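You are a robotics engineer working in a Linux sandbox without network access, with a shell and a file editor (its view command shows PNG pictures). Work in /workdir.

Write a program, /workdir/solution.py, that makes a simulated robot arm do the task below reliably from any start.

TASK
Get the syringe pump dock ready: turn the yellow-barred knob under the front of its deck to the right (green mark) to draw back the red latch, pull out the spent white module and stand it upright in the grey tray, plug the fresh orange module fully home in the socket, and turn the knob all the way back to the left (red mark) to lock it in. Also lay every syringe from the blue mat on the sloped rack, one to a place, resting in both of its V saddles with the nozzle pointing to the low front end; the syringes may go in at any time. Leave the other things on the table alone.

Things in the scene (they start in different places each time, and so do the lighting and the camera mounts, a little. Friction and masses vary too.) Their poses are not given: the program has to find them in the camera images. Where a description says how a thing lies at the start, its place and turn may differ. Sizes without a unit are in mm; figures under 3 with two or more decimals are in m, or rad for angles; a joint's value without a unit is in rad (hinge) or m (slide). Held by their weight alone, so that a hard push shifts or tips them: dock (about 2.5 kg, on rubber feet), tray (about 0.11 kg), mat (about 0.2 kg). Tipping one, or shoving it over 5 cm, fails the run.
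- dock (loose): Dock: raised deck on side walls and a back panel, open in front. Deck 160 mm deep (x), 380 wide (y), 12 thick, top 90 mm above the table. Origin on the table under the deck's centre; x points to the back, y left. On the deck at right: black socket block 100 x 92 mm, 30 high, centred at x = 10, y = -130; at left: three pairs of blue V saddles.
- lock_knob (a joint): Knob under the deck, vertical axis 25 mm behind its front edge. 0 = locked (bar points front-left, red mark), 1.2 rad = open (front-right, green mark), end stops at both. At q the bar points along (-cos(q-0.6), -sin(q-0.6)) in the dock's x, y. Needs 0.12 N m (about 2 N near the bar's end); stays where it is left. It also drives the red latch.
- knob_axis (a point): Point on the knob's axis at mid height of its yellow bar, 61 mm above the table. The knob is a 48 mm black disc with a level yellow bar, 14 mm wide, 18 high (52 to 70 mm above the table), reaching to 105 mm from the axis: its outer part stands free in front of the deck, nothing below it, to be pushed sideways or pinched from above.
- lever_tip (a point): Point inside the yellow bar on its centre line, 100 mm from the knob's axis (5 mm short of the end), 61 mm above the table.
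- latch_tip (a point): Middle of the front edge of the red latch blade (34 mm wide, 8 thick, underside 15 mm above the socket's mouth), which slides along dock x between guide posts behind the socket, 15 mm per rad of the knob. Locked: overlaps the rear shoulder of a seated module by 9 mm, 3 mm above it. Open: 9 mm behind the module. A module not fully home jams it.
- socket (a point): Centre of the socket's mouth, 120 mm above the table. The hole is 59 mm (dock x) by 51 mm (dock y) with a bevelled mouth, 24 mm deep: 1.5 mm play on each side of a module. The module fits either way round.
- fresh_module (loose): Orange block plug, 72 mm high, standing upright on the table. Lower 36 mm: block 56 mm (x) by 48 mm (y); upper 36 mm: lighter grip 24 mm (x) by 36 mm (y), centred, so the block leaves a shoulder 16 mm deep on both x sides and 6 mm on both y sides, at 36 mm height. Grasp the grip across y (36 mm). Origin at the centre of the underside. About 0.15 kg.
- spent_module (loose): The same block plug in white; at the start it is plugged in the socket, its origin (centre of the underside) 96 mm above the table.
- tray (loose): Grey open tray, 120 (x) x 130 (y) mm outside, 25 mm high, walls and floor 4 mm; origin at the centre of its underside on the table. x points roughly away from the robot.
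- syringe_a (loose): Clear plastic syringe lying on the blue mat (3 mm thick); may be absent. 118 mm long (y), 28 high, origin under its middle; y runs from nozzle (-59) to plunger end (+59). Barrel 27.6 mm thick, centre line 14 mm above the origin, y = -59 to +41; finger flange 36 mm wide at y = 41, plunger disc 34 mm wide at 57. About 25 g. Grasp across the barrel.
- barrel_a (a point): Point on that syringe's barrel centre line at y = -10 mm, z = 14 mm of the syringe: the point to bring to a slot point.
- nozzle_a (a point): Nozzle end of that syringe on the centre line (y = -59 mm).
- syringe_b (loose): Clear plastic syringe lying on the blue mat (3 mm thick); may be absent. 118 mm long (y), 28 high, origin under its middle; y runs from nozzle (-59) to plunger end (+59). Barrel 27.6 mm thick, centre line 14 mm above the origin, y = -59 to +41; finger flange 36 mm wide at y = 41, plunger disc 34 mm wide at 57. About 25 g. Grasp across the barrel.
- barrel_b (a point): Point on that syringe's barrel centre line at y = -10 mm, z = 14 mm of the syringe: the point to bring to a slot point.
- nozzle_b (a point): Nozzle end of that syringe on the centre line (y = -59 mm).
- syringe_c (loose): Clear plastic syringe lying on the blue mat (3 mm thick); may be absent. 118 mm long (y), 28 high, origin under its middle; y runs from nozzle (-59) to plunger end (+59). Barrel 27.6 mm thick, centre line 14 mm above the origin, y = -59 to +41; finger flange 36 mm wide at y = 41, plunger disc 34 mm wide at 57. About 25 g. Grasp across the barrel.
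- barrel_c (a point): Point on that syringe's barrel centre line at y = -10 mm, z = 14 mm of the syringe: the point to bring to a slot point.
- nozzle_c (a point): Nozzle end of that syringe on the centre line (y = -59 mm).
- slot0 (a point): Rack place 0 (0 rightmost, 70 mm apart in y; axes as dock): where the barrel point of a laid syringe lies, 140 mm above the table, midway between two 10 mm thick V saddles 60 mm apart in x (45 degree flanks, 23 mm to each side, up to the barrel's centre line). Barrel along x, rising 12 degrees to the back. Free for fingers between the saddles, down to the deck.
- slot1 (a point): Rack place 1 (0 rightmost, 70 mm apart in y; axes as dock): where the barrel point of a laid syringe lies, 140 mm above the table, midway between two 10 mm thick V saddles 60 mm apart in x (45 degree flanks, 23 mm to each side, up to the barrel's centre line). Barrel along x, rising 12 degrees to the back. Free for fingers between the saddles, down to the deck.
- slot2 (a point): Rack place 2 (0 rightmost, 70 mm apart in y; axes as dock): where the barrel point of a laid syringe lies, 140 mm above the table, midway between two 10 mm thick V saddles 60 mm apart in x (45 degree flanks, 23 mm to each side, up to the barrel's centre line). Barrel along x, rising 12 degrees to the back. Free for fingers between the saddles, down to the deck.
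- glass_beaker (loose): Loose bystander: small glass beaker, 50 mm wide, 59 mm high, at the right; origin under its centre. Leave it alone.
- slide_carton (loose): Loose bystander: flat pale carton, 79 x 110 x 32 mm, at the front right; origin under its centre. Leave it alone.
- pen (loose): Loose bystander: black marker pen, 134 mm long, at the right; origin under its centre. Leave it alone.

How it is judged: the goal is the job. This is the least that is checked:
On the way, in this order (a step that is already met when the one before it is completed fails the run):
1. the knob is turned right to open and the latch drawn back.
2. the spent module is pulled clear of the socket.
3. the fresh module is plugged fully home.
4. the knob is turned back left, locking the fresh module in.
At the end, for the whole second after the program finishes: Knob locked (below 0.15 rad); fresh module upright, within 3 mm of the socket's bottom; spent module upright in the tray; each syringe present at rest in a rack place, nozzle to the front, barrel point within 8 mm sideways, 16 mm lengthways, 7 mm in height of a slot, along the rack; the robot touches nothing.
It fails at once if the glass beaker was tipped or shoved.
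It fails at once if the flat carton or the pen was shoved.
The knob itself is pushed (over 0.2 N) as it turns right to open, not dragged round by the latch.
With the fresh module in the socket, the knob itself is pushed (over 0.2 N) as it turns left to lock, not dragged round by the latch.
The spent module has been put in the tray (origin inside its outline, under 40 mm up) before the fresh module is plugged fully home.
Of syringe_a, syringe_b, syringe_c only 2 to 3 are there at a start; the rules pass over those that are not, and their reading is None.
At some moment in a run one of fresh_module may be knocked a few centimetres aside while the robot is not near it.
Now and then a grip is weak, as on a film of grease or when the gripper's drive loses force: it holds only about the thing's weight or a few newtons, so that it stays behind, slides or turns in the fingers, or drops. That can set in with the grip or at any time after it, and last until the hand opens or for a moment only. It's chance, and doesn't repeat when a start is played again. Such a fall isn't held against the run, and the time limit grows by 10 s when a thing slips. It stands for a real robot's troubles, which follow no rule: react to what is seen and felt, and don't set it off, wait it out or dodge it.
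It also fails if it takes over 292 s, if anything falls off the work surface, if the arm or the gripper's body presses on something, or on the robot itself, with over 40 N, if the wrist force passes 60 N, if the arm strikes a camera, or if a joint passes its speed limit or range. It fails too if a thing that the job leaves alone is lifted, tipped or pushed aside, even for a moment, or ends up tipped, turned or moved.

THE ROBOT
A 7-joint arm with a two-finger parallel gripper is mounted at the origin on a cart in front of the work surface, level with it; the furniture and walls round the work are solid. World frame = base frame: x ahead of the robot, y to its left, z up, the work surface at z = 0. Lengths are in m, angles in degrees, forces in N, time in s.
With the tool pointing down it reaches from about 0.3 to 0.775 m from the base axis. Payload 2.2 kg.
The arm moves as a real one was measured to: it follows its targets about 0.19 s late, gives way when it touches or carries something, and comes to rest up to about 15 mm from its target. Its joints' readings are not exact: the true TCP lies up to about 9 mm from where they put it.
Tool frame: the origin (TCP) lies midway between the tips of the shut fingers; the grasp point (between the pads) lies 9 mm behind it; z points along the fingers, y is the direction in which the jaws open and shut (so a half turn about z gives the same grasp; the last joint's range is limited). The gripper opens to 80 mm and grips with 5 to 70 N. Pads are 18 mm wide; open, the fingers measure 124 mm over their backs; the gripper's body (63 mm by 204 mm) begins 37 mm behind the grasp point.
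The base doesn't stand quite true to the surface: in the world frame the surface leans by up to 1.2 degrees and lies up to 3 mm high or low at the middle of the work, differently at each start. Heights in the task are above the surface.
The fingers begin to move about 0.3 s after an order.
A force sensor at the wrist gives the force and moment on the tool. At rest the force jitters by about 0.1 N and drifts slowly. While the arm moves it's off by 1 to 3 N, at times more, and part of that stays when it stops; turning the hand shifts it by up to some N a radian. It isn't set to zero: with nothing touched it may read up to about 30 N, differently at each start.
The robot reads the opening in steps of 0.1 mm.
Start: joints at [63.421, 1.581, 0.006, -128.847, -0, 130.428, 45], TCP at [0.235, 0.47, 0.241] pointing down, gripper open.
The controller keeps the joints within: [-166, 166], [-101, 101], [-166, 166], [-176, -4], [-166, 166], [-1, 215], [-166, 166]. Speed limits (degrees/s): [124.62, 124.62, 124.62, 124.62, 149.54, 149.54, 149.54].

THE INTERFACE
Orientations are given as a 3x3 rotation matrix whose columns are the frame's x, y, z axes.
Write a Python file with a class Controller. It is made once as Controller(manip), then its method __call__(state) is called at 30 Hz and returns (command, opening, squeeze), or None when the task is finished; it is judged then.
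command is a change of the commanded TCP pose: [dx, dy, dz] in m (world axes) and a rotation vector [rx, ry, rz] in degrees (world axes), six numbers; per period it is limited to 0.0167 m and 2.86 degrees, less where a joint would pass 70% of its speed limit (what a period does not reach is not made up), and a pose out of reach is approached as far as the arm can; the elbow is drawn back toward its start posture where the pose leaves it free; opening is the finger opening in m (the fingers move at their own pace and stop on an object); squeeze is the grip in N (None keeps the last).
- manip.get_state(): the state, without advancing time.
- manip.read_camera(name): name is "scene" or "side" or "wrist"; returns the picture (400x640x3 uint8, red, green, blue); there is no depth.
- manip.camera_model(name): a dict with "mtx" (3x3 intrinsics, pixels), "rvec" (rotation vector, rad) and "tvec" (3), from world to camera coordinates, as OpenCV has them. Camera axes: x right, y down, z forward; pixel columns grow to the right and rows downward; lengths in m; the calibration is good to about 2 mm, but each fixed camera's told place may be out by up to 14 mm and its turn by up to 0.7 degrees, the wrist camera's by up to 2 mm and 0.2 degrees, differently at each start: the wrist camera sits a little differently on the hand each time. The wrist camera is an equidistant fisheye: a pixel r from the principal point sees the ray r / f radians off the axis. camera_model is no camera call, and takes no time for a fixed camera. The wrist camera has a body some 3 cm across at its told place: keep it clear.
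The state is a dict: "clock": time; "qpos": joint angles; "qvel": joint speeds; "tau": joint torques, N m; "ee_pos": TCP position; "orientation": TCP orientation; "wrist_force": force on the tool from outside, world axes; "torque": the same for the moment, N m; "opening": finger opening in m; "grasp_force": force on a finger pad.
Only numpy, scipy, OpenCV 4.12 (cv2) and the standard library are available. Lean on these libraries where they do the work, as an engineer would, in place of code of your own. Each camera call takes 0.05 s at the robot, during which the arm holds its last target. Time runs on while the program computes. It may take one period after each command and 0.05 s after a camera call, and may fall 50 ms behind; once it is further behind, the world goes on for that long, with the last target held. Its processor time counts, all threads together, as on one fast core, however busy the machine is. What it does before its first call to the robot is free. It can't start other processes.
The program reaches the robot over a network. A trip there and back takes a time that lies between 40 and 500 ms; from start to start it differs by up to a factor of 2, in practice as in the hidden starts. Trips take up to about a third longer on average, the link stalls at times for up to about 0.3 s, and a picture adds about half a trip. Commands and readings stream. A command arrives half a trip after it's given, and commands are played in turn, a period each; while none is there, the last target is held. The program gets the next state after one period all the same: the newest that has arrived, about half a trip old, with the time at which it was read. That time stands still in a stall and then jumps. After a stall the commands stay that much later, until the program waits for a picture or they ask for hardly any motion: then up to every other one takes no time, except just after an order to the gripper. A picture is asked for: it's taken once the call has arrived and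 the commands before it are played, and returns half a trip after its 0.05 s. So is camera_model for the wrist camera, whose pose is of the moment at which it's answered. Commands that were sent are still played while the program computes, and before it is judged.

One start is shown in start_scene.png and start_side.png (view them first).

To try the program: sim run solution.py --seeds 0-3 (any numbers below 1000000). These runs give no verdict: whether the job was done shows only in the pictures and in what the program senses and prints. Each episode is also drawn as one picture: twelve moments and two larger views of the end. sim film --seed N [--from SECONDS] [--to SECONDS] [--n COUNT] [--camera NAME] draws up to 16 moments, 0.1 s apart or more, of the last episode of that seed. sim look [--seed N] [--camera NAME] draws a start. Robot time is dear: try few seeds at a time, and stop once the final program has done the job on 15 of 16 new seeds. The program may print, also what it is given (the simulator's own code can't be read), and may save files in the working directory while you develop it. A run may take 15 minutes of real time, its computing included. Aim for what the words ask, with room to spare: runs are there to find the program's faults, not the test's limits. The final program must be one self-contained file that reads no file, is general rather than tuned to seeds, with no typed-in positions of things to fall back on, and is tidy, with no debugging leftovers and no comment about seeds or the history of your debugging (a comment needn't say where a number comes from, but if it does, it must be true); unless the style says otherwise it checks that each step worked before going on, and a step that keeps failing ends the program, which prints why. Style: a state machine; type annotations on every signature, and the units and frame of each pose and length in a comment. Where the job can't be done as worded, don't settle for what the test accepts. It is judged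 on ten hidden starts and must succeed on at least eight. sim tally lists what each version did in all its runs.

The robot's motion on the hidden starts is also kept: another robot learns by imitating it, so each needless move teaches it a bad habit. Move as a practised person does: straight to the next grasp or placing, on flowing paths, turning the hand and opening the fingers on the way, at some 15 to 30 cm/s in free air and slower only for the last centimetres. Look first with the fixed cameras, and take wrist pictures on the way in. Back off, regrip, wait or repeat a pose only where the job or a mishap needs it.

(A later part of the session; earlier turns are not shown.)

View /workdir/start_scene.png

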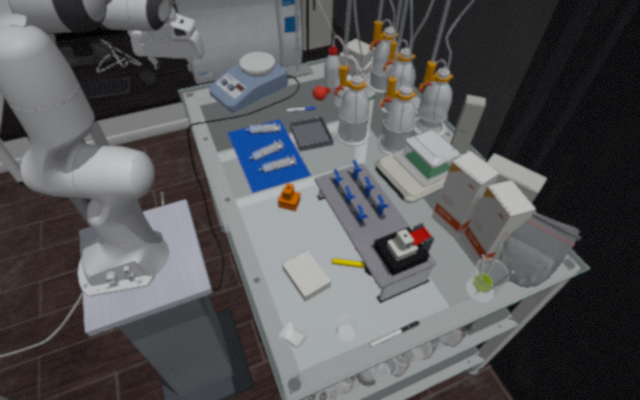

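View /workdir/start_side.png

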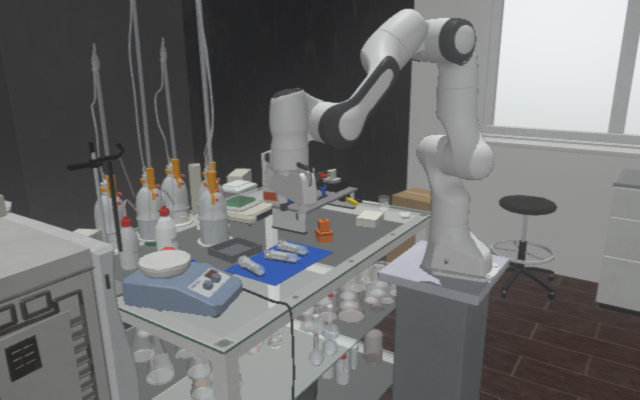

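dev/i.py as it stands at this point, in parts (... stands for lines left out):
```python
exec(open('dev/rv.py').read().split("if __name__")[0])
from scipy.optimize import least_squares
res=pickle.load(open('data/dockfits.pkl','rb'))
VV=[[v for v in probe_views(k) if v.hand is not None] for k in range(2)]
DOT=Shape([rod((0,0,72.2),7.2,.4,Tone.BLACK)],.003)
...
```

```bash
cd /workdir; cat > dev/j.py <<'E'
exec(open('dev/rv.py').read().split("if __name__")[0])
src=open('src/30_vision.py').read()
res=pickle.load(open('data/dockfits.pkl','rb'))
VV=[[v for v in probe_views(k) if v.hand is not None] for k in range(2)]
L=load()
def ms(tone,r1,r2,dz=72.7): return Shape([box((0,0,18),(56,48,36),tone,r1),box((0,0,51),(24,36,42),tone,r2),rod((0,0,dz),7.2,.4,Tone.BLACK)],.003)
blk=Shape([p if p.tone==Tone.BLACK else Part(p.outline,p.depth,p.frame,Tone.UNSEEN) for p in dock_parts()],.005)
for gam in (1,1.6,2.2):
    exec(src.replace("np.diff(strips, axis=1)",f"np.diff(strips**{gam}, axis=1)").split('Placed =')[1].split('\n',1)[1].split('@dataclass')[0])
    Ds={}
    for k,i in res:
        v=VV[k][i];D=res[k,i]
        for _ in range(2): D=fit_pose([v],DOCK,D,(8,8,8,2,2,2),(4,2,2),[(MODULE_HULL,D@SEAT)]).pose
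        Ds[k,i]=D
    print('gamma',gam,'dock z',[round(D[2,3]*1e3,1) for D in Ds.values()],'blk',twist_between(Ds[0,4],fit_pose([VV[0][4]],blk,Ds[0,4],(8,8,8,.01,.01,.01),(3,2,2),[(MODULE_HULL,Ds[0,4]@SEAT)]).pose)[:3]*1e3)
    for r in (0.8,1.5,2.5):
        S,F=ms(Tone.PALE,r,r),ms(Tone.ORANGE,r,r)
        z=[(inv(D@SEAT)@fit_pose([VV[k][i]],S,D@SEAT,(5,5,5,.2,.2,1),(4,3,2,2),[(DOCK,D),(LATCH,D)]).pose)[2,3]*1e3 for (k,i),D in Ds.items()]
        fz=[]
        for k,T in enumerate([pose_of((.451,.0336,.005),99.4),pose_of((.4606,-.009,.003),4)]):
            fz+=[fit_pose([VV[k][i]],F,T,(8,8,8,1,1,2),(8,4,2,2)).pose[2,3]*1e3 for i in (9,3,8,12,13)]
        g=inv(L['V'][8].hand)@bestfits(L,8)['FRESH'][1]; v=L['V'][12]
        f=fit_pose([v],F,v.hand@pose_of((-.0048,.0012,.0505),-.17,-7.67,-179.6),(5,2,5,.7,6,.7),(4,3,2,2)); D=fit_pose([v],DOCK,bestfits(L,8)['DOCK'][1],(8,8,6,.7,.7,1.5),(6,3,2),[(MODULE_HULL,f.pose)]).pose
        print(' r',r,'spent dz',np.array(z),'fresh z',np.array(fz),'front edge',carry(inv(D@SEAT)@f.pose,[[-.028,0,0],[.028,0,0]]).ravel()*1e3)
E
python3 dev/j.py
```

```text
gamma 1 dock z [np.float64(6.8), np.float64(6.6), np.float64(5.4), np.float64(5.0), np.float64(8.0), np.float64(4.0), np.float64(3.9), np.float64(2.4), np.float64(2.2), np.float64(4.7)] blk [-0.36 -1.85 -1.38]
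 r 0.8 spent dz [-0.78 -0.61  1.23  0.54 -2.23 -1.53 -1.86 -1.68 -0.11 -1.73] fresh z [ 2.83 -2.01 -0.3  -2.24 -0.49  1.35 -7.26 -3.05 -5.78 -2.88] front edge [-32.05  -0.52  24.67  23.51  -0.56  17.72]
 r 1.5 spent dz [-0.18  0.2   2.2   1.24 -0.74 -0.8  -0.41  0.17  0.73 -0.41] fresh z [ 4.4   0.62  1.4   0.35  1.62  3.44 -4.62 -1.4  -3.76 -1.92] front edge [-31.51  -0.47  25.64  24.02  -0.58  18.45]
 r 2.5 spent dz [ 0.6   0.98  3.59  2.37  0.71 -0.25  1.57  2.71  2.04  1.85] fresh z [ 6.47  4.18  3.92  3.69  3.96  4.89 -1.4   1.   -0.92 -0.43] front edge [-30.99  -0.49  26.6   24.52  -0.6   19.16]
gamma 1.6 dock z [np.float64(7.1), np.float64(6.8), np.float64(5.6), np.float64(5.2), np.float64(8.0), np.float64(4.3), np.float64(4.1), np.float64(2.7), np.float64(2.3), np.float64(4.9)] blk [-0.23 -0.51 -0.37]
 r 0.8 spent dz [-3.09 -1.53 -1.46 -1.54 -3.15 -3.45 -3.29 -4.1  -1.9  -3.1 ] fresh z [ 4.3  -0.12  1.12  0.75  0.99  2.38 -4.53 -1.46 -2.45 -0.34] front edge [-32.46  -0.51  23.91  23.1   -0.52  16.92]
 r 1.5 spent dz [-2.53 -0.83 -0.59 -0.72 -1.55 -2.71 -1.66 -2.15 -1.15 -1.67] fresh z [ 5.84  2.67  2.79  3.29  3.28  4.24 -1.9   0.27 -0.32  0.73] front edge [-32.01  -0.45  24.79  23.52  -0.55  17.56]
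 r 2.5 spent dz [-1.64  0.18  0.57  0.49  0.04 -2.24  0.41 -0.17 -0.13  0.57] fresh z [7.95 6.41 5.32 6.84 5.41 5.78 1.57 2.91 2.61 2.31] front edge [-31.38  -0.49  25.88  24.11  -0.6   18.39]
gamma 2.2 dock z [np.float64(7.2), np.float64(7.0), np.float64(5.9), np.float64(5.3), np.float64(7.9), np.float64(4.5), np.float64(4.2), np.float64(2.9), np.float64(2.5), np.float64(5.0)] blk [-0.17  0.38  0.38]
 r 0.8 spent dz [-4.82 -2.24 -3.5  -2.8  -3.76 -5.31 -4.62 -5.59 -3.32 -3.87] fresh z [ 5.36  1.09  1.76  3.24  1.78  2.65 -2.61 -0.32 -0.01  1.88] front edge [-32.81  -0.47  23.37  22.74  -0.46  16.26]
 r 1.5 spent dz [-4.27 -1.41 -2.71 -2.06 -2.03 -4.48 -2.99 -3.45 -2.61 -2.65] fresh z [ 6.82  3.77  3.47  5.78  4.05  4.69 -0.04  1.52  1.99  2.94] front edge [-32.35  -0.43  24.19  23.17  -0.48  16.9 ]
 r 2.5 spent dz [-3.21 -0.36 -1.65 -0.85 -0.37 -3.28 -0.43 -1.46 -1.48 -0.02] fresh z [8.87 7.41 5.87 9.4  6.28 6.19 3.78 4.15 4.85 4.6 ] front edge [-31.74  -0.39  25.26  23.76  -0.48  17.73]
```

```bash
cd /workdir; python3 - <<'E'
exec(open('dev/edit.py').read())
sub('src/30_vision.py',[
("    # The edge lies at the centre of the colour change round the best place.\n","    # The edge lies at the centre of the change in light (pixel value squared) round the best place.\n"),
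("np.diff(strips, axis=1)","np.diff(strips ** 2, axis=1)"),
("gripper_shape(round(self.opening / MM / 2) * 2)","gripper_shape(round(self.opening / MM / 2) * 2, 61)"),
])
sub('src/20_shapes.py',[
("tone, 2.5), box((0, 0, 51), (24, 36, 42), tone, 2.5)","tone, 1.6), box((0, 0, 51), (24, 36, 42), tone, 1.6)"),("(0, 0, 72.2)","(0, 0, 72.6)"),
(("def gripper_shape","DOCK = "),'''def gripper_shape(opening: int, body_start: int = 46) -> Shape:
    """Wrist, gripper body and fingers at an opening (mm, tool frame). The body begins `body_start`
    mm behind the TCP; its edge is rounded, so it hides less from the camera than it can hit."""
    parts = [box((0, 0, -(body_start + 120) / 2), (63, 204, 120 - body_start)), box((0, 0, -215), (105, 105, 190))]
    for side in (-1, 1):
        parts += [box((0, side * (opening / 2 + 6), -10), (21, 15, 22)),
                  box((0, side * (opening / 2 + 13), -33), (24, 24, 26))]
    return Shape(parts, 0.018)


''')])
E
cat > dev/k.py <<'E'
exec(open('dev/e.py').read().split("if __name__")[0])
VV=[[v for v in probe_views(k) if v.hand is not None] for k in range(2)]
def syr(b0,bd,fy,fd,fs,dy,dd,ds,nd,n0,rib):
    return Shape([rod(((b0+fy)/2,0,0),bd,fy-b0,Tone.PALE,True),rod((fy,0,0),fd,2,Tone.PALE,True,fs),rod((dy,0,0),dd,2,Tone.PALE,True,ds),rod(((n0+b0)/2,0,0),nd,b0-n0,Tone.PALE,True),
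      box(((fy+dy)/2,0,0),(dy-fy,rib,2),Tone.PALE),box(((fy+dy)/2,0,0),(dy-fy,2,rib),Tone.PALE)],.003)
S={'b0': -44, 'bd': 26.35, 'fy': 41, 'fd': 28, 'fs': 9, 'dy': 57.0, 'dd': 26.25, 'ds': 7.25, 'nd': 4, 'n0': -59, 'rib': 22.75}
data=[]
for k in range(2):
    for i in (1,2,3):
        for f in find_syringes(VV[k][i],.008): data.append((VV[k][i],fit_pose([VV[k][i]],SYRINGE,f.pose,(10,10,10,1,1,5)).pose))
print(np.array([T[2,3]*1e3-17 for v,T in data]))
S=descend(syr,S,data,(10,10,10,1,1,5),(.5,.25),fixed=['fy','n0','dy'])
print(np.array([T[2,3]*1e3-17 for v,T in data]),np.array([T[1,3]*1e3 for v,T in data]))
res=pickle.load(open('data/dockfits.pkl','rb'))
for k in range(2):
    D=fit_pose([VV[k][4]],DOCK,res[k,4],(8,8,8,2,2,2),(4,3,2,2)).pose
    print('plane',[round(D[2,3]*1e3-D[:2,2]@(np.array([.44,y])-D[:2,3])*1e3,1) for y in (.2,.33)])
E
python3 dev/k.py
```

```text
[11.69  9.41 11.61  8.5  10.87  6.92  1.64  2.21  3.19  2.4   3.52 -0.69]
0.5 0.0827 {'b0': -44.5, 'bd': 25.85, 'fy': 41, 'fd': 27.5, 'fs': 9, 'dy': 57.0, 'dd': 26.25, 'ds': 7.25, 'nd': 3.5, 'n0': -59, 'rib': 22.25}
0.25 0.0812 {'b0': -44.25, 'bd': 25.85, 'fy': 41, 'fd': 27.5, 'fs': 9, 'dy': 57.0, 'dd': 26.25, 'ds': 7.25, 'nd': 3.5, 'n0': -59, 'rib': 22.25}
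[12.24 10.39 11.96  8.58 11.67  7.26  1.94  2.23  3.33  3.91  3.56  0.32] [328.41 190.03 327.53 188.74 326.4  187.29 330.36 203.01 203.   329.38 201.89 328.93]
plane [np.float64(5.8), np.float64(6.7)]
plane [np.float64(0.5), np.float64(-0.9)]
```

```bash
cd /workdir; python3 - <<'E'
exec(open('dev/edit.py').read())
sub('src/20_shapes.py',[("rod((-1.5, 0, 0), 26.4, 85,","rod((-1.5, 0, 0), 26, 85,"),("rod((41, 0, 0), 28,","rod((41, 0, 0), 27.6,"),("rod((-51.5, 0, 0), 4, 15","rod((-51.5, 0, 0), 3.6, 15"),
("TABLE_HULL = Shape([box((0, 0, -50), (2000, 2000, 100))], 1.0)","TABLE_HULL = Shape([box((0, 0, -56), (2000, 2000, 100))], 1.0)  # a little low: fingers may come close"),
])
sub('src/10_geometry.py',[
("        self.tones = self.part_tones[owners]\n","        self.tones = self.part_tones[owners]\n        self.bounds = self.points.min(0), self.points.max(0)\n"),
(('    def distance(',None),'''    def distance(self, points: Array, horizon: float = 0.04) -> Array:
        """Lower bound on the distance (m) of points (shape's frame) from the shape, negative inside
        it; `horizon` for points that are plainly farther than that."""
        result = np.full(len(points), horizon)
        near = ((points > self.bounds[0] - horizon) & (points < self.bounds[1] + horizon)).all(1)
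        heights = points[near] @ self.planes[..., :3].reshape(-1, 3).T - self.planes[..., 3].ravel()
        result[near] = heights.reshape(-1, *self.planes.shape[:2]).max(2).min(1)
        return result
'''),
("        self.bounds = self.points.min(0), self.points.max(0)\n","        self.bounds = self.points.min(0), self.points.max(0)\n        self.centre: Array = np.mean(self.bounds, 0)\n"),
("def heading(",'''def spun(pose: Pose, yaw: float) -> Pose:
    """The pose turned where it is, by degrees about its parent's z axis."""
    return pose_of(pose[:3, 3], yaw) @ shifted(pose, -pose[:3, 3])


def levelled(pose: Pose) -> Pose:
    """The pose rolled about its x axis until its y axis is level and its z axis points up."""
    return pose_of(pose[:3, 3], heading(pose), -np.degrees(np.arcsin(np.clip(pose[2, 0], -1, 1))))


def heading('''),
])
sub('src/40_arm.py',[
(("def yaw_excess","def raised"),'''def tilt(aim: Aim) -> float:
    """Degrees by which an aim's fingers point away from straight down."""
    return 180 - lean(hand_at(aim))


def strain(aim: Aim) -> float:
    """Degrees by which an aim is beyond the comfortable range of the wrist's joints."""
    turn = aim[3] - np.degrees(np.arctan2(aim[1], aim[0]))
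    spare = max(tilt(aim) - 20, 0)  # tilting the hand uses up some of the last joint's range
    outward = np.degrees(np.arcsin(hand_at(aim)[:2, 2] @ unit(aim[:2])))
    radius = np.hypot(aim[0], aim[1])
    return float(max(YAW_RANGE[0] + spare - turn, turn - YAW_RANGE[1] + spare, 0)
                 + max(outward - np.interp(radius, (0.33, 0.55), (15, 55)), 0)
                 + max(-outward - np.interp(radius, (0.52, 0.78), (60, 0)), 0))


'''),
("    EXACT = auto()   # it is corrected: the hand is free and slow\n","    EXACT = auto()   # it is corrected: the hand is free and slow\n    LEVEL = auto()   # likewise, but not in height\n"),
("def correct(self) -> None:","def correct(self, height: bool) -> None:"),
("        limit = np.r_[[0.015]","        belief[2] *= height\n        limit = np.r_[[0.015]"),
("        if tracking is Tracking.EXACT:\n            self.correct()","        if tracking in (Tracking.EXACT, Tracking.LEVEL):\n            self.correct(tracking is Tracking.EXACT)"),
("def tick(self, aim: Aim, tracking: Tracking, guarded: bool = True)","def tick(self, aim: Aim, tracking: Tracking)"),
("        if guarded and np.linalg.norm(self.force) > BUMP_FORCE:\n            raise Mishap(\"the hand ran into something\")","        if self.guarded and np.linalg.norm(self.force) > BUMP_FORCE:\n            raise Mishap(\"the hand ran into something\")"),
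("        self.tare = self.raw_wrench\n        model","        self.guarded = True              # whether a large force is a mishap\n        self.tare = self.raw_wrench\n        model"),
("    def move_fingers(",'''    def retreat(self, offset: Array) -> Steps[None]:
        """Stop pressing on anything, and back off by a world offset (m) from where the hand is."""
        self.guarded, start = False, self.measured
        yield from self.follow(leg(start, start + np.r_[offset, 0, 0, 0], NEAR_SPEED), Tracking.LOOSE)
        yield from self.settle(Tracking.LOOSE)
        self.zero_force()
        self.guarded = True

    def move_fingers('''),
])
E
cat > src/50_world.py <<'E'
# --------------------------------------------------------------------------------------- world

CLEARANCE = 0.025  # m kept from things while travelling


@dataclass(eq=False)
class Thing:
    """Something to be moved. Its poses are in the world frame, m."""
    name: str
    shape: Shape
    hull: Shape
    pose: Pose             # where it was last seen
    home: Pose             # where it was at the start
    placed: bool = False   # it is where it belongs
    dropped: bool = False  # it may lie anyhow
    lost: bool = False     # it must be searched for

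    @property
    def centre(self) -> Array:
        """Its middle in the world frame, m."""
        return carry(self.pose, self.hull.centre)


def resting_poses(thing: Thing, point: Array) -> list[Pose]:
    """The ways in which a thing can lie with its middle over a world point (m) of a level surface."""
    if thing.shape is SYRINGE:
        return [pose_of(point + [0, 0, 0.015], yaw) for yaw in range(0, 360, 10)]
    # Upright, on either kind of side, upside down: height of the middle (m), pitch, roll, yaws that differ.
    stances = ((0.036, 0, 0, 180), (0.028, 90, 0, 360), (0.024, 0, 90, 360), (0.036, 0, 180, 180))
    return [pose_of(point + [0, 0, height], yaw, pitch, roll) @ pose_of(-thing.hull.centre)
            for height, pitch, roll, span in stances for yaw in range(0, span, 15)]


class World:
    """What is known of the scene (world frame, m), and how pictures update it."""

    def __init__(self, view: View) -> None:
        """Find everything in a picture from the scene camera."""
        dock = find_dock(view)
        tray = dock and find_tray(view, dock.pose)
        fresh, syringes = find_fresh(view, 0.0), find_syringes(view, 0.0)
        for name, found in (("dock", dock), ("tray", tray), ("fresh module", fresh), ("syringes", syringes)):
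            if not found:
                raise Mishap(f"the scene camera does not show the {name}")
        self.dock, self.tray = dock.pose, tray.pose
        self.knob = 0.0                 # rad
        self.scene_shift = np.zeros(3)  # m: corrects places found with the scene camera
        self.spent = Thing("spent module", SPENT, MODULE_HULL, self.seat, self.seat)
        self.fresh = Thing("fresh module", FRESH, MODULE_HULL, fresh.pose, fresh.pose)
        self.syringes: list[Thing] = []
        for fit in syringes:
            self.add_syringe(fit.pose)

    def add_syringe(self, pose: Pose) -> None:
        """Note one more syringe, at a world pose (m)."""
        self.syringes.append(Thing(f"syringe {len(self.syringes) + 1}", SYRINGE, SYRINGE_HULL, pose, pose))

    @property
    def things(self) -> list[Thing]:
        """Everything that is to be moved."""
        return [self.spent, self.fresh, *self.syringes]

    @property
    def seat(self) -> Pose:
        """World pose (m) of a module that is fully home."""
        return self.dock @ SEAT

    def on_table(self, pose: Pose, height: float = 0.0) -> Pose:
        """The world pose set square on the plane the dock stands on, its origin `height` (m) above it."""
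        local = inv(self.dock) @ pose
        return self.dock @ pose_of((*local[:2, 3], height), heading(local))

    def from_scene(self, pose: Pose, height: float = 0.0) -> Pose:
        """A world pose (m) found with the scene camera, corrected and set `height` (m) above the table."""
        return self.on_table(shifted(pose, self.scene_shift), height)

    def others(self, but: Thing | None = None) -> list[Placed]:
        """The solids of all things whose place is known, but one."""
        return [(thing.hull, thing.pose) for thing in self.things if thing is not but and not thing.lost]

    def is_seated(self, module: Thing) -> bool:
        """Whether a module was seen fully home."""
        local = inv(self.seat) @ module.pose
        return bool(np.abs(local[:3, 3]).max() < 0.004 and lean(local) < 4)

    def is_in_tray(self, module: Thing) -> bool:
        """Whether a module was seen standing on the tray's floor."""
        local = inv(self.tray) @ module.pose
        return bool(lean(local) < 6 and np.abs(local[:2, 3]).max() < 0.04 and local[2, 3] < 0.014)

    def rack_place(self, syringe: Thing) -> int | None:
        """The rack place in which a syringe was seen lying as it should, if any."""
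        for place, pose in enumerate(RACK_PLACES):
            local = inv(self.dock @ pose) @ syringe.pose
            if (np.abs(local[:3, 3]) < (0.012, 0.005, 0.005)).all() and local[0, 0] > np.cos(np.radians(6)):
                return place
        return None

    def is_in_place(self, thing: Thing) -> bool:
        """Whether a thing was seen where the job wants it."""
        if thing.shape is SYRINGE:
            return self.rack_place(thing) is not None
        return self.is_in_tray(thing) if thing is self.spent else self.is_seated(thing)

    def free_place(self) -> int:
        """The next rack place: the farthest of those needed, so that no syringe is carried over another."""
        free = set(range(3)) - {self.rack_place(syringe) for syringe in self.syringes if syringe.placed}
        waiting = sum(not syringe.placed for syringe in self.syringes)
        return sorted(free)[-min(waiting, len(free))]

    def distance(self, points: Array, but: Thing | None) -> Array:
        """Distance (m) of world points from everything but one thing."""
        solids = [(DOCK_HULL, self.dock), (TABLE_HULL, self.dock), (BAR, self.dock @ bar_pose(self.knob)),
                  (TRAY, self.tray), (BEHIND_TRAY, pose_of(self.tray[:3, 3])), *self.others(but)]
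        return np.min([shape.distance(carry(inv(pose), points)) for shape, pose in solids], 0)

    def see_dock(self, view: View) -> None:
        """Refine the dock's pose from a wrist picture; what is in or on it moves along."""
        others = self.others()
        fit = fit_pose(view, DOCK, self.dock, (8, 8, 6, 0.7, 0.7, 1.5), (12, 6, 3, 2), others)
        if fit.support < 0.65:
            poses = [self.dock @ pose_of(yaw=turn) for turn in range(-6, 7, 2)]
            found = slide_search(view, DOCK, poses, self.dock[2, 3] + 0.1, (0.05, 0.05), 0.003, others)
            fit = best_fit([fit] + [fit_pose(view, DOCK, rough.pose, (10, 10, 10, 1, 1, 2), (12, 6, 3, 2), others)
                                    for rough in found[:2]], 0.45)
        if fit is None:
            raise Mishap("the wrist camera does not find the dock")
        for thing in self.things:
            if self.is_seated(thing) or (thing.placed and thing.shape is SYRINGE):
                thing.pose = fit.pose @ inv(self.dock) @ thing.pose
        self.dock = fit.pose

    def calibrate_scene(self, view: View) -> None:
        """See the dock in a first wrist picture, and correct the scene camera's finds by the difference."""
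        rough = self.dock[:3, 3]
        self.see_dock(view)
        self.scene_shift = (self.dock[:3, 3] - rough) * [1, 1, 0]
        self.tray = self.from_scene(self.tray)
        for thing in (self.fresh, *self.syringes):
            thing.pose = thing.home = self.from_scene(thing.pose, SYRINGE_ON_MAT * (thing.shape is SYRINGE))

    def see_knob(self, view: View) -> None:
        """Measure the knob's angle from its bar."""
        angles = np.arange(-0.15, KNOB_OPEN + 0.16, 0.01)
        spots = [(-radius, side, 0.064) for radius in np.arange(0.045, 0.1, 0.005) for side in (-0.005, 0, 0.005)]
        pixels = view.project(np.array([carry(self.dock @ bar_pose(angle), spots) for angle in angles]))
        yellow = colour_score(to_hsv(sample(view.image, pixels)), Tone.YELLOW).mean(1)
        if yellow.max() < 0.1:
            raise Mishap("the knob's bar cannot be seen")
        self.knob = float(np.average(angles, weights=np.maximum(yellow - 0.6 * yellow.max(), 0)))

    def see_tray(self, view: View) -> None:
        """Refine the tray's pose from a wrist picture."""
        others = [(DOCK_HULL, self.dock), *self.others()]
        poses = [self.tray @ pose_of(yaw=turn) for turn in (-6, -3, 0, 3, 6)]
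        found = slide_search(view, TRAY, poses, self.tray[2, 3] + 0.015, (0.03, 0.03), 0.002, others)
        fit = best_fit([fit_pose(view, TRAY, rough.pose, (8, 8, 5, 0.7, 0.7, 4), (8, 4, 2), others)
                        for rough in found[:2]], 0.4)
        if fit is None:
            raise Mishap("the wrist camera does not find the tray")
        self.tray = fit.pose

    def hiding(self, thing: Thing) -> list[Placed]:
        """What can hide a thing in a picture."""
        return [(DOCK, self.dock), (TRAY, self.tray), *self.others(thing)]

    def see(self, view: View, thing: Thing, reach: float = 0.03) -> None:
        """Find a resting thing in a wrist picture, within `reach` (m) of where it should be."""
        others = self.hiding(thing)
        leeway = (10, 10, 10, 12, 12, 12) if thing.dropped else (10, 10, 5, 1, 2, 8)
        fits = [fit_pose(view, thing.shape, thing.pose, leeway, (14, 8, 4, 2, 2), others)]
        if fits[0].support < 0.75:
            poses = [spun(thing.pose, turn) for turn in range(0, 360, 12)]
            found = slide_search(view, thing.shape, poses, thing.centre[2], (reach, reach), 0.002, others)
            fits += [fit_pose(view, thing.shape, rough.pose, leeway, (10, 5, 3, 2), others) for rough in found[:4]]
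        fit = best_fit(fits, 0.6)
        if fit is None:
            thing.lost = True
            raise Mishap("it is not where it was expected")
        thing.pose = fit.pose

    def search(self, view: View, thing: Thing, middle: Array, reach: float) -> Fit | None:
        """The best sighting of a thing lying anyhow within `reach` (m) of a world point, on table or dock."""
        others, fits = self.hiding(thing), []
        table = self.on_table(pose_of(middle))[:3, 3]
        for height in (0.0, 0.090, 0.125) if over_deck(self.dock, middle, reach) else (0.0,):
            poses = resting_poses(thing, table + [0, 0, height])
            found = slide_search(view, thing.shape, poses, table[2] + height + thing.hull.centre[2], (reach, reach), 0.0025)
            for rough in found[:10]:
                fit = fit_pose(view, thing.shape, rough.pose, (15, 15, 15, 15, 15, 15), (6, 4, 3, 2, 2), others)
                if self.is_plausible(thing, fit.pose):
                    fits.append(fit)
        return best_fit(fits, 0.6)

    def is_plausible(self, thing: Thing, pose: Pose) -> bool:
        """Whether a thing could rest at a world pose (m): on the table or dock, and not inside another."""
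        centre = carry(pose, thing.hull.centre)
        lowest = carry(inv(self.dock) @ pose, thing.hull.points)[:, 2].min()
        floor, ceiling = (0.075, 0.16) if over_deck(self.dock, centre) else (-0.015, 0.03)
        return (in_reach(centre) and floor < lowest < ceiling
                and all(shape.distance(carry(inv(other), centre[None]))[0] > 0.005 for shape, other in self.others(thing)))

E
cat > src/60_task.py <<'E'
# ------------------------------------------------------------------------------------- the job

UP = np.array([0.0, 0.0, 1.0])
MAX_MISHAPS = 7         # with one thing, or with the knob, before the program gives up
JAW_SPARE = 0.024       # m by which the open jaws are wider than what they take
MAX_PLACING_TILT = 22.0  # degrees; a thing held more askew is set down and taken again
PUSH_RADIUS = 0.090     # m from the knob's axis at which the shut fingers push the bar
PUSH_HEIGHT = 0.051     # m above the table, of the TCP
PUSH_LEAD = 0.22        # rad by which the fingers' centre trails the bar they touch
PUSH_START = 0.35       # rad from the bar at which they come down
KNOB_TOLERANCE = 0.1    # rad from an end stop


class State(Enum):
    """The states of the job, in their usual order."""
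    SURVEY = auto()
    OPEN_KNOB = auto()
    PICK_SPENT = auto()
    STOW_SPENT = auto()
    PICK_FRESH = auto()
    PLUG_FRESH = auto()
    LOCK_KNOB = auto()
    PICK_SYRINGE = auto()
    LAY_SYRINGE = auto()
    INSPECT = auto()
    RECOVER = auto()
    SEARCH = auto()
    SET_STRAIGHT = auto()
    DONE = auto()
    FAILED = auto()


@dataclass
class Grasp:
    """A way to take a thing: the TCP in the thing's frame (m), the width gripped (m), and a cost
    in degrees of needless turning."""
    hand: Pose
    width: float
    cost: float


def pinch(point: Sequence[float], yaw: float, pitch: float = 0.0, roll: float = 0.0) -> Pose:
    """TCP pose that puts the pads on a point (m) from above, turned in degrees; frame of the point."""
    return pose_of(point, yaw, pitch, roll) @ DOWNWARD @ pose_of((0, 0, PAD_DEPTH))


def module_grasps(module: Thing) -> list[Grasp]:
    """Grasps on a module's grip: from above if it stands, at a slant if it has fallen over."""
    if lean(module.pose) < 25:
        return [Grasp(pinch((0, 0, height), yaw, pitch), 0.036, 4 * abs(pitch) + 10 * (height - 0.058) / MM)
                for yaw, height, pitch in product((0, 180), (0.058, 0.062), (0, -15, 15, -30, 30))]
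    grasps = []
    # An upside-down module offers only its block; it is laid on its side first.
    height, widths = (0.014, (0.048, 0.056)) if lean(module.pose) > 140 else (0.057, (0.036, 0.024))
    for yaw, pitch in product((0, 90, 180, 270), range(-165, 181, 15)):
        hand = pinch((0, 0, height), yaw, pitch)
        slant = 180 - lean(module.pose @ hand)
        if slant < 62 and (abs(pitch) <= 75 or height < 0.036):
            grasps.append(Grasp(hand, widths[yaw // 90 % 2], (slant ** 2 + pitch ** 2) / 15))
    return grasps


class Controller:
    """The state machine."""

    def __init__(self, manip: Any) -> None:
        self.arm = Arm(manip)
        self.world: World
        self.thing: Thing | None = None  # what is being worked on
        self.grip: Pose | None = None    # the held thing in the tool frame, m
        self.source = np.eye(4)          # where the held thing was taken from: world frame, m
        self.way_out = np.zeros(3)       # m, world axes: straight move that frees the hand for travel
        self.nudge = np.zeros(3)         # m, world axes: correction of the socket's place by feel
        self.mishaps: Counter[str] = Counter()
        self.steps = self.run()

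    def __call__(self, state: dict[str, Any]) -> Command | None:
        self.arm.observe(state)
        return next(self.steps, None)

    def run(self) -> Steps[None]:
        """Run the states until the job is done or a step keeps failing."""
        handlers: dict[State, Callable[[], Steps[State]]] = {
            State.SURVEY: self.survey, State.OPEN_KNOB: self.open_knob, State.PICK_SPENT: self.pick_spent,
            State.STOW_SPENT: self.stow_spent, State.PICK_FRESH: self.pick_fresh,
            State.PLUG_FRESH: self.plug_fresh, State.LOCK_KNOB: self.lock_knob,
            State.PICK_SYRINGE: self.pick_syringe, State.LAY_SYRINGE: self.lay_syringe,
            State.INSPECT: self.inspect, State.RECOVER: self.recover, State.SEARCH: self.search,
            State.SET_STRAIGHT: self.set_straight}
        state = State.SURVEY
        while state in handlers:
            self.report(state.name)
            try:
                state = yield from handlers[state]()
            except Mishap as mishap:
                subject = self.thing.name if self.thing else "dock"
                self.report(f"{subject}: {mishap}")
                self.mishaps[subject] += 1
                if self.mishaps[subject] >= MAX_MISHAPS:
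                    self.report(f"giving up: {state.name} keeps failing")
                    state = State.FAILED
                elif state is not State.SURVEY:
                    state = State.RECOVER
        self.report(state.name)

    def report(self, text: str) -> None:
        """Print a line with the time."""
        print(f"{self.arm.clock:5.1f} s  {text}")

    def next_state(self) -> State:
        """The first step of the job that is still to be done."""
        world = self.world
        if self.grip is not None:
            if self.is_askew():
                return State.SET_STRAIGHT
            return {world.spent: State.STOW_SPENT, world.fresh: State.PLUG_FRESH}.get(self.thing, State.LAY_SYRINGE)
        if self.thing is not None and self.thing.lost:
            return State.SEARCH
        if not world.fresh.placed and world.knob < KNOB_OPEN - KNOB_TOLERANCE:
            return State.OPEN_KNOB
        if not world.spent.placed:
            return State.PICK_SPENT
        if not world.fresh.placed:
            return State.PICK_FRESH
        if world.knob > KNOB_TOLERANCE:
            return State.LOCK_KNOB
        return State.INSPECT if all(syringe.placed for syringe in world.syringes) else State.PICK_SYRINGE

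    # ---- moving

    def clearance(self, aims: Array, opening: float) -> Array:
        """Distance (m) of the hand, its camera and what it holds from the other things, at each aim."""
        underside = np.linspace((0, -0.1, -0.046), (0, 0.1, -0.046), 14)
        camera = self.arm.wrist_mount[:3, 3] + 0.017 * np.vstack([np.eye(3), -np.eye(3)])
        probes = [gripper_shape(round(opening / MM / 2) * 2).points, underside, camera]
        if self.grip is not None:
            probes.append(carry(self.grip, self.thing.hull.points))
        points = np.vstack([carry(hand_at(aim), np.vstack(probes)) for aim in aims])
        return self.world.distance(points, self.thing).reshape(len(aims), -1).min(1)

    def cheapest(self, aims: Sequence[Aim], costs: ArrayLike, opening: ArrayLike, room: float) -> tuple[int, float]:
        """Index and cost (degrees) of the aim that adds the least turning and strain to its own cost,
        and leaves the hand `room` (m) with its fingers at an opening (m; one for all, or one each)."""
        costs = np.add(costs, [abs(aim[3] - self.arm.aim[3]) + 60 * strain(aim) for aim in aims])
        openings = np.broadcast_to(opening, len(aims))
        best, best_cost = 0, np.inf
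        for index in np.argsort(costs):
            if costs[index] >= best_cost:
                break
            found = self.clearance(np.array([aims[index], backed_off(aims[index], 0.025)]), openings[index])
            cost = costs[index] + 40 * np.maximum(room - found, 0).sum() / MM
            if cost < best_cost:
                best, best_cost = int(index), cost
        return best, best_cost

    def route(self, start: Aim, goal: Aim, opening: float) -> Path:
        """The lowest arch between two aims that clears everything with the fingers at an opening (m)."""
        first, last = self.clearance(np.array([start, goal]), opening)
        best, best_margin = None, -np.inf
        for rise, bulge in sorted(product(np.arange(0, 0.21, 0.03), (0, 0.04, 0.08)), key=sum):
            path = arch(start, goal, max(start[2], goal[2]) + rise, bulge)
            aims = path[2:-2:3, :6]
            from_start, from_goal = (np.linalg.norm(aims[:, :2] - end[:2], axis=1) for end in (start, goal))
            needed = np.minimum(CLEARANCE, np.minimum(first + 0.3 * from_start, last + 0.3 * from_goal) - 0.003)
            margin = (self.clearance(aims, opening) - needed).min()
            if margin > best_margin + MM:
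                best, best_margin = path, margin
            if margin >= 0:
                break
        return best

    def travel(self, goal: Aim, opening: float | None = None, drop: float = 0.0) -> Steps[None]:
        """One flowing move: out of the last step, over to a goal, and straight down its last `drop` (m).
        The fingers go to an opening (m) on the way, once they are free."""
        arm, begin = self.arm, self.arm.aim
        free, above = begin + np.r_[self.way_out, 0, 0, 0], raised(goal, drop)
        width = arm.held_width or (arm.opening if opening is None else opening)
        if np.abs(free - above)[:2].max() < 0.01 and goal[2] < free[2] < above[2]:
            above = np.r_[goal[:2], free[2], goal[3:]]
        path = np.vstack([leg(begin, free, NEAR_SPEED), self.route(free, above, width), leg(above, goal, NEAR_SPEED)])
        freed, self.way_out, aloft = np.linalg.norm(self.way_out), np.zeros(3), arm.force[2]
        for aim in timed(path):
            if opening is not None and np.linalg.norm(aim[:3] - begin[:3]) >= freed:
                arm.opening = opening
            landing = np.linalg.norm(aim[:3] - goal[:3]) < drop
            yield from arm.tick(aim, Tracking.LEVEL if landing else Tracking.LOOSE)
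            if not landing:
                aloft = arm.force[2]
            elif arm.force[2] > aloft + 9:
                raise Mishap("the hand landed on something")
        arm.opening = arm.opening if opening is None else opening

    def look(self) -> Steps[View]:
        """Wrist picture as soon as the hand is calm; the force is zeroed, as nothing is touched."""
        yield from self.arm.settle()
        self.arm.zero_force()
        return self.arm.wrist_view()

    def pressed(self, force: float) -> Callable[[], bool]:
        """Test for the hand being pushed up by more than a force (N)."""
        return lambda: self.arm.force[2] > force

    # ---- taking and putting down

    def choose_grasp(self, thing: Thing, grasps: Sequence[Grasp]) -> tuple[Grasp, float]:
        """The best of some grasps on a thing, which becomes the one worked on, and its cost (degrees)."""
        self.thing = thing
        index, cost = self.cheapest([aim_for(thing.pose @ grasp.hand) for grasp in grasps], [grasp.cost for grasp in grasps],
                                    [grasp.width + JAW_SPARE for grasp in grasps], 0.008)
        return grasps[index], cost

    def pick(self, thing: Thing, grasps: Callable[[Thing], list[Grasp]], see: Callable[[View], None],
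             squeeze: float) -> Steps[State]:
        """Go over a thing, `see` it, come in, close the fingers (N) and check the width gripped."""
        arm = self.arm
        grasp, _ = self.choose_grasp(thing, grasps(thing))
        for _ in range(3):
            yield from self.travel(backed_off(aim_for(thing.pose @ grasp.hand), 0.065), grasp.width + JAW_SPARE)
            see((yield from self.look()))
            thing.placed = self.world.is_in_place(thing)
            if thing.placed:
                return self.next_state()
            grasp, _ = self.choose_grasp(thing, grasps(thing))
            change = backed_off(aim_for(thing.pose @ grasp.hand), 0.065) - arm.aim
            if np.linalg.norm(change[:3]) < 0.03 and np.abs(change[3:]).max() < 25:
                break
        hand = thing.pose @ grasp.hand
        arm.opening = grasp.width + JAW_SPARE
        landed = yield from arm.follow(approach(arm.aim, aim_for(hand)), Tracking.EXACT, self.pressed(8))
        if not landed:
            arm.squeeze, arm.opening = squeeze, 0.0
            landed = yield from arm.hold(0.4, Tracking.EXACT, self.pressed(8))
        if landed:
            raise Mishap("the fingers landed on something")
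        width = yield from arm.move_fingers(0.0)
        if abs(width - grasp.width) > 0.004:
            raise Mishap(f"the fingers closed to {width / MM:.0f} mm, not {grasp.width / MM:.0f} mm")
        # The jaws have centred and squared the thing; its place along the other axes is as seen.
        miss = twist_between(hand, arm.hand) * [1, 0, 1, 0, 1, 0]
        arm.held_width, self.grip, self.source = width, inv(twisted(grasp.hand, miss)), thing.pose
        self.way_out = self.world.dock[:3, 2] * (0.045 if over_deck(self.world.dock, thing.centre) else 0.02)
        return self.next_state()

    def see_grip(self, view: View) -> None:
        """Measure how the held thing sits in the fingers, where it may have slid or turned."""
        shape, leeway = self.thing.shape, (5, 2, 5, 0.7, 6, 0.7)
        fits = [fit_pose(view, shape, view.hand @ self.grip, leeway, (10, 6, 3, 2, 2))]
        if fits[0].support < 0.65:
            pads = pose_of((0, 0, -PAD_DEPTH))
            guesses = [view.hand @ pads @ pose_of((0, 0, drop), pitch=turn) @ inv(pads) @ self.grip
                       for drop in (0, 0.008) for turn in range(-70, 71, 10)]
            fits += [fit_pose(view, shape, guess, leeway, (14, 7, 3, 2)) for guess in guesses]
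        fit = best_fit(fits, 0.45)
        if fit is None:
            raise Mishap("it cannot be made out in the fingers")
        self.grip, self.thing.pose = inv(view.hand) @ fit.pose, fit.pose

    def square_grip(self) -> Pose:
        """The held thing in the tool frame (m); a syringe's roll about its barrel is disregarded."""
        return DOWNWARD @ levelled(DOWNWARD @ self.grip) if self.thing.shape is SYRINGE else self.grip

    def is_askew(self) -> bool:
        """Whether the thing is held too much at a slant, or by the wrong sides, to be put in its place."""
        return lean(DOWNWARD @ self.square_grip()) > MAX_PLACING_TILT + 10 or abs(self.grip[1, 0]) > 0.5

    def best_spot(self, spots: Sequence[Pose], costs: ArrayLike) -> Pose:
        """The world pose (m) for the held thing that is handiest, given their own costs (degrees)."""
        aims = [aim_for(spot @ inv(self.square_grip())) for spot in spots]
        return spots[self.cheapest(aims, costs, self.arm.held_width + JAW_SPARE, 0.014)[0]]

    def set_down(self, pose: Pose) -> Steps[View]:
        """Lower the held thing to a world pose (m) and on until it is felt to rest; let go of it."""
        arm, goal = self.arm, aim_for(pose @ inv(self.square_grip()))
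        lined_up, near = raised(goal, 0.6 * (arm.aim[2] - goal[2])), raised(goal, 0.008)
        path = np.vstack([leg(arm.aim, lined_up, NEAR_SPEED), leg(lined_up, near, NEAR_SPEED),
                          leg(near, goal, TOUCH_SPEED), leg(goal, raised(goal, -0.02), TOUCH_SPEED / 2)])
        yield from arm.follow(path, Tracking.LEVEL, lambda: arm.force[2] > (2.5 if arm.aim[2] < goal[2] else 7.0))
        arm.ease()
        return (yield from self.let_go())

    def let_go(self, spare: float = JAW_SPARE) -> Steps[View]:
        """Open the fingers by `spare` (m), and take a picture of how the thing has come to rest."""
        arm = self.arm
        grip, self.grip, self.way_out = self.grip, None, -0.03 * arm.hand[:3, 2]
        yield from arm.move_fingers(min(arm.state["opening"] + spare, 0.08))
        self.thing.pose, self.thing.dropped = arm.hand @ grip, False
        return arm.wrist_view()

    def check_placed(self, view: View, failure: str) -> State:
        """Go on if the picture shows the thing just let go of where it belongs."""
        self.world.see(view, self.thing)
        self.thing.placed = self.world.is_in_place(self.thing)
        if not self.thing.placed:
            raise Mishap(failure)
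        return self.next_state()

    # ---- the knob

    def pusher(self, angle: float, height: float = PUSH_HEIGHT) -> Aim:
        """Aim of the shut fingers on their circle about the knob, at a knob angle (rad) and a height (m)."""
        point = carry(bar_pose(angle), (-PUSH_RADIUS, 0, height))
        return aim_for(self.world.dock @ pose_of(point) @ DOWNWARD)

    def turn_knob(self, stop: float) -> Steps[State]:
        """Come down beside the bar, sweep it round until its end stop (rad) is felt, and check its angle."""
        arm, world, sense = self.arm, self.world, np.sign(stop - KNOB_OPEN / 2)
        self.thing = None
        angles = np.linspace(world.knob - sense * PUSH_START, stop + sense * (0.22 - PUSH_LEAD), 40)
        speeds = np.interp(sense * (stop - angles) - PUSH_LEAD, (-0.04, 0.25), (0.018, NEAR_SPEED))
        aims = np.array([self.pusher(angle) for angle in angles])
        yield from self.travel(aims[0], opening=0.0, drop=0.045)
        onward, rest = unit(aims[-1, :3] - aims[-2, :3]), arm.force
        yield from arm.follow(np.c_[aims, speeds], Tracking.FROZEN, lambda: (rest - arm.force) @ onward > 5)
        self.way_out = 0.03 * UP - 0.016 * onward
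        world.see_knob(arm.wrist_view())
        if abs(world.knob - stop) > KNOB_TOLERANCE:
            raise Mishap(f"the knob stopped at {world.knob:.2f} rad")
        return self.next_state()

    # ---- states

    def survey(self) -> Steps[State]:
        """Find everything with the scene camera, and the dock more exactly on the way to its knob."""
        self.world = World(self.arm.fixed_view("scene"))
        yield from self.travel(self.pusher(-PUSH_START, 0.17), opening=0.0)
        view = yield from self.look()
        self.world.calibrate_scene(view)
        self.world.see_knob(view)
        return self.next_state()

    def open_knob(self) -> Steps[State]:
        """Push the bar to the right."""
        return (yield from self.turn_knob(KNOB_OPEN))

    def lock_knob(self) -> Steps[State]:
        """Push the bar back to the left."""
        return (yield from self.turn_knob(0.0))

    def pick_spent(self) -> Steps[State]:
        """Take the spent module."""
        world, spent = self.world, self.world.spent

        def see(view: View) -> None:
            if over_deck(world.dock, spent.centre):
                world.see_dock(view)
            fit = fit_pose(view, SPENT, world.seat, (1, 1, 0.3, 0.3, 0.3, 1), (6, 3, 2), world.hiding(spent))
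            if fit.support > 0.7:
                spent.pose = fit.pose
            else:
                world.see(view, spent)

        return (yield from self.pick(spent, module_grasps, see, 60))

    def stow_spent(self) -> Steps[State]:
        """Stand the held spent module in the tray."""
        world = self.world
        places = list(product((-0.008, -0.016), (0, 0.016), range(0, 360, 15)))
        spot = inv(world.tray) @ self.best_spot([world.tray @ pose_of((x, y, TRAY_FLOOR), yaw) for x, y, yaw in places],
                                                [3 * (y - x) / MM for x, y, _ in places])
        yield from self.travel(raised(aim_for(world.tray @ spot @ inv(self.grip)), 0.06))
        view = yield from self.look()
        self.see_grip(view)
        world.see_tray(view)
        if self.is_askew():
            return State.SET_STRAIGHT
        view = yield from self.set_down(world.tray @ spot)
        return self.check_placed(view, "it does not stand in the tray")

    def pick_fresh(self) -> Steps[State]:
        """Take the fresh module, looking for it again first, as it may have been knocked aside."""
        world, fresh = self.world, self.world.fresh
        if fresh.pose is fresh.home:
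            fit = find_fresh(self.arm.fixed_view("scene"), 0.0)
            fresh.pose = fresh.home = world.from_scene(fit.pose) if fit else fresh.pose

        def grasps(thing: Thing) -> list[Grasp]:
            """The module's grasps, costed with the turn on to the socket."""
            return [Grasp(grasp.hand, grasp.width, grasp.cost + 1.1 * abs(aim_for(thing.pose @ grasp.hand)[3] - heading(world.dock)))
                    for grasp in module_grasps(thing)]

        def see(view: View) -> None:
            if over_deck(world.dock, fresh.centre):
                world.see_dock(view)
            world.see(view, fresh, 0.07)

        return (yield from self.pick(fresh, grasps, see, 60))

    def seat_aim(self, height: float) -> Aim:
        """Aim that has the held module `height` (m) above its seat, the way round that turns the hand less."""
        seat = shifted(self.world.seat, self.nudge)
        aims = [aim_for(seat @ pose_of((0, 0, height), yaw) @ inv(self.grip)) for yaw in (0, 180)]
        return min(aims, key=lambda aim: abs(aim[3] - heading(seat)))

    def plug_fresh(self) -> Steps[State]:
        """Line the held fresh module up with the socket and press it home."""
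        arm, world = self.arm, self.world
        yield from self.travel(self.seat_aim(SOCKET_DEPTH + 0.02), drop=0.03)
        view = yield from self.look()
        self.see_grip(view)
        world.see_dock(view)
        if self.is_askew():
            return State.SET_STRAIGHT
        grip = self.grip

        def offset() -> Array:
            """The module's underside from its seat: m, dock axes."""
            return carry(inv(world.seat), (arm.hand @ grip)[:3, 3] - self.nudge)

        def blocked() -> bool:
            return bool(arm.force[2] > (6 if offset()[2] > SOCKET_DEPTH / 2 else 8))

        # A steady slow descent keeps the joints out of their stiction while the hand lines up.
        lined_up, mouth = self.seat_aim(SOCKET_DEPTH + 0.013), self.seat_aim(SOCKET_DEPTH - 0.002)
        path = np.vstack([leg(arm.aim, lined_up, TOUCH_SPEED), leg(lined_up, mouth, 0.016),
                          leg(mouth, self.seat_aim(-0.025), TOUCH_SPEED)])
        for aim in timed(path):
            touching = arm.force[2] > 2 or offset()[2] < SOCKET_DEPTH - 0.003
            yield from arm.tick(aim, Tracking.FROZEN if touching else Tracking.LEVEL)
            if blocked():
                break
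        yield from arm.hold(0.3, Tracking.FROZEN, lambda: offset()[2] < 0.004)
        if offset()[2] > SOCKET_DEPTH / 2:
            # It stands on the rim, and the wrist moment tells on which side.
            self.nudge[:2] = 0.6 * self.nudge[:2] - 0.001 * np.clip(arm.contact_point(grip[2, 3]) / 0.022, -1, 1)
            raise Mishap("it caught on the socket's rim")
        arm.ease()
        view = yield from self.let_go()
        world.see_dock(view)
        return self.check_placed(view, "it is not fully home")

    def rack_aim(self, grip: Pose) -> Aim:
        """Aim that lays a syringe, held as `grip` (tool frame, m), in the next rack place with the jaws level."""
        unrolled = DOWNWARD @ levelled(DOWNWARD @ grip)
        return aim_for(self.world.dock @ RACK_PLACES[self.world.free_place()] @ inv(unrolled))

    def syringe_grasps(self, syringe: Thing) -> list[Grasp]:
        """Grasps across the barrel, costed with the turn on to the rack and back from it."""
        grasps, upright = [], inv(syringe.pose) @ levelled(syringe.pose)
        for yaw in (0, 180):
            straight = upright @ pinch((0, 0, 0), yaw)
            laid = self.rack_aim(inv(straight))
            cost = (abs(aim_for(syringe.pose @ straight)[3] - laid[3]) + abs(laid[3] - heading(self.world.dock))
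                    + 30 * strain(laid) + 0.2 * yaw)
            for roll, along in product((0, -12, 12, -24, 24), (-0.004, -0.014, 0.002)):
                hand = upright @ pinch((along, 0, abs(roll) * 0.00015), yaw, 0, roll)
                grasps.append(Grasp(hand, 0.0276, cost + 3 * abs(roll) + 3 * abs(along + 0.004) / MM))
        return grasps

    def pick_syringe(self) -> Steps[State]:
        """Take the handiest syringe that is not yet on the rack."""
        waiting = [syringe for syringe in self.world.syringes if not syringe.placed]
        syringe = min(waiting, key=lambda one: (not one.dropped, self.choose_grasp(one, self.syringe_grasps(one))[1]))

        def see(view: View) -> None:
            if over_deck(self.world.dock, syringe.centre):
                self.world.see_dock(view)
            self.world.see(view, syringe)

        return (yield from self.pick(syringe, self.syringe_grasps, see, 25))

    def lay_syringe(self) -> Steps[State]:
        """Lay the held syringe in the next rack place."""
        arm = self.arm
        yield from self.travel(backed_off(self.rack_aim(self.grip), 0.05))
        view = yield from self.look()
        self.see_grip(view)
        self.world.see_dock(view)
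        if self.is_askew():
            return State.SET_STRAIGHT
        if (yield from arm.follow(approach(arm.aim, self.rack_aim(self.grip)), Tracking.LEVEL, self.pressed(6))):
            arm.ease()
        yield from arm.hold(0.1, Tracking.LEVEL)
        view = yield from self.let_go(0.018)
        self.world.see_dock(view)
        return self.check_placed(view, "it does not lie in its saddles")

    def inspect(self) -> Steps[State]:
        """Lift the hand clear, and check that every syringe is on the rack and none is left on the mat."""
        world = self.world
        yield from self.travel(raised(self.arm.aim, 0.09))
        view = yield from self.look()
        world.see_dock(view)
        for syringe in world.syringes:
            self.thing, syringe.placed = syringe, False
            self.check_placed(view, "it has moved on the rack")
        for fit in find_syringes(self.arm.fixed_view("scene"), 0.0):
            if fit.support > 0.8 and len(world.syringes) < len(RACK_PLACES):
                world.add_syringe(world.from_scene(fit.pose, SYRINGE_ON_MAT))
                return State.PICK_SYRINGE
        return State.DONE

    def recover(self) -> Steps[State]:
        """After a mishap: free the hand, and note what has to be looked at again."""
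        arm, world, thing = self.arm, self.world, self.thing
        if self.grip is not None and arm.state["opening"] > arm.held_width - 0.006:
            yield from arm.retreat(0.018 * UP)
            self.way_out = np.zeros(3)
            return State.SET_STRAIGHT if self.mishaps[thing.name] % 4 == 0 else self.next_state()
        if self.grip is not None:
            fell_from = arm.hand @ self.grip
            thing.lost = np.linalg.norm(fell_from[:3, 3] - self.source[:3, 3]) > 0.07
            thing.pose = fell_from if thing.lost else self.source
        self.grip, arm.held_width, self.way_out = None, None, np.zeros(3)
        if thing is None:
            yield from arm.retreat(0.04 * UP)
            yield from self.travel(self.pusher(KNOB_OPEN / 2, 0.18))
            view = yield from self.look()
            world.see_dock(view)
            world.see_knob(view)
            # A knob that will not lock means that the module is not home after all.
            world.fresh.placed &= world.knob < KNOB_TOLERANCE or self.mishaps["dock"] % 2 == 1
            return self.next_state()
        thing.dropped = True
        if arm.opening == 0:
            arm.opening = 0.055
            yield from arm.hold(0.5 if arm.state["opening"] > 0.02 else 0.0, Tracking.FROZEN)
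        yield from arm.retreat(-0.035 * arm.hand[:3, 2])
        return self.next_state()

    def search(self) -> Steps[State]:
        """Look for a lost thing from above: where it fell, then over the rest of the work area."""
        world, thing = self.world, self.thing
        mat = np.mean([syringe.home[:3, 3] for syringe in world.syringes], 0)
        middles = [thing.centre, world.fresh.home[:3, 3], mat, carry(world.dock, (0, 0.07, 0)),
                   carry(world.dock, (-0.12, -0.15, 0)), world.tray[:3, 3]]
        best = None
        for middle in [middles[0], *sorted(middles[1:], key=lambda point: np.linalg.norm(point - middles[0]))]:
            x = min(middle[0] + 0.02, world.tray[0, 3] - 0.06)
            yield from self.travel(np.array([x, middle[1], world.dock[2, 3] + 0.24, 0, 0, 0]), opening=0.08)
            fit = world.search((yield from self.look()), thing, middle, 0.14)
            best = best_fit([found for found in (best, fit) if found], 0.0)
            if best and best.support > 0.78:
                break
        if best is None:
            raise Mishap("it cannot be found")
        thing.pose, thing.lost = best.pose, False
        return self.next_state()

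    def set_straight(self) -> Steps[State]:
        """Put a thing that is held askew down on a free spot the right way up, to be taken again."""
        world, thing = self.world, self.thing
        homes = [one.home for one in (world.fresh, *world.syringes)]
        homes += [] if over_deck(world.dock, self.source[:3, 3], 0.04) else [self.source]
        if thing.shape is SYRINGE:
            stances = [pose_of((0, 0, SYRINGE_ON_MAT))]
        elif lean(DOWNWARD @ self.grip) > 100:
            stances = [pose_of((0, 0, 0.028), pitch=pitch) @ pose_of((0, 0, -0.036)) for pitch in (-90, 90)]
            stances += [pose_of((0, 0, 0.024), roll=roll) @ pose_of((0, 0, -0.036)) for roll in (-90, 90)]
        else:
            stances = [np.eye(4)]
        spots = [world.on_table(pose_of(home[:3, 3] + [x, 0, 0], yaw)) @ stance
                 for home, x, yaw, stance in product(homes, (0, -0.04), range(0, 360, 30), stances)]
        spots = [spot for spot in spots if tilt(aim_for(spot @ inv(self.square_grip()))) < 85]
        spot = self.best_spot(spots, [500 * np.linalg.norm(spot[:3, 3] - self.arm.aim[:3]) for spot in spots])
        yield from self.travel(raised(aim_for(spot @ inv(self.square_grip())), 0.05))
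        self.see_grip((yield from self.look()))
        view = yield from self.set_down(spot)
        self.way_out *= 1.5
        thing.dropped = True
        world.see(view, thing)
        return self.next_state()
E
rm src/50_task.py
python3 - <<'E'
import re
exec(open('/workdir/dev/edit.py').read())
sub('/workdir/src/30_vision.py',[
(("def fit_pose","        trust ="),'''def fit_pose(view: View, shape: Shape, guess: Pose, leeway: Sequence[float], reaches: Sequence[int],
             others: Sequence[Placed] = ()) -> Fit:
    """Refine a world pose (m) until the shape's outline lies on the picture's edges, which are sought
    within each of `reaches` (pixels) in turn. `leeway` is how far the pose may be from the guess:
    mm along, then degrees about, the shape's own axes."""
    stiffness = 1 / np.r_[np.multiply(leeway[:3], MM), np.radians(leeway[3:])] ** 2
    pose, support = guess, 0.0
    for reach in reaches:
        outline = contour(view, shape, pose, others)
        if len(outline[0]) < 25:
            return Fit(guess, 0.0)
        jacobian, offsets, strength = match_edges(view, pose, outline, reach)
''')])
p='/workdir/src/35_finders.py'; s=open(p).read().replace('fit_pose([view]','fit_pose(view'); open(p,'w').write(s)
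sub('/workdir/dev/hooks.py',[("def fit_pose(views,","def fit_pose(view,"),("_fit(views,","_fit(view,"),("_vid(views[0])","_vid(view)"),("dock=self.dock,tray=self.tray,things=[(t.name,t.pose) for t in self.things]","dock=self.world.dock,tray=self.world.tray,things=[(t.name,t.pose) for t in self.world.things]"),
("class Controller(_C):\n",'''class Controller(_C):
    def check_placed(self,view,failure):
        try: return super().check_placed(view,failure)
        finally:
            w,t=self.world,self.thing
            ref=w.tray if t is w.spent else w.seat if t is w.fresh else min([w.dock@p for p in RACK_PLACES],key=lambda p:np.linalg.norm(p[:3,3]-t.pose[:3,3]))
            print('      ',t.name,twist_between(ref,t.pose)*[1e3,1e3,1e3,57,57,57],'knob %.2f'%w.knob)
''')])
sub('/workdir/dev/lib.py',[('[0-4]','[0-6]')])
E
sh build.sh; time sim run dev/logged.py --seeds 1; python3 dev/rv.py
```

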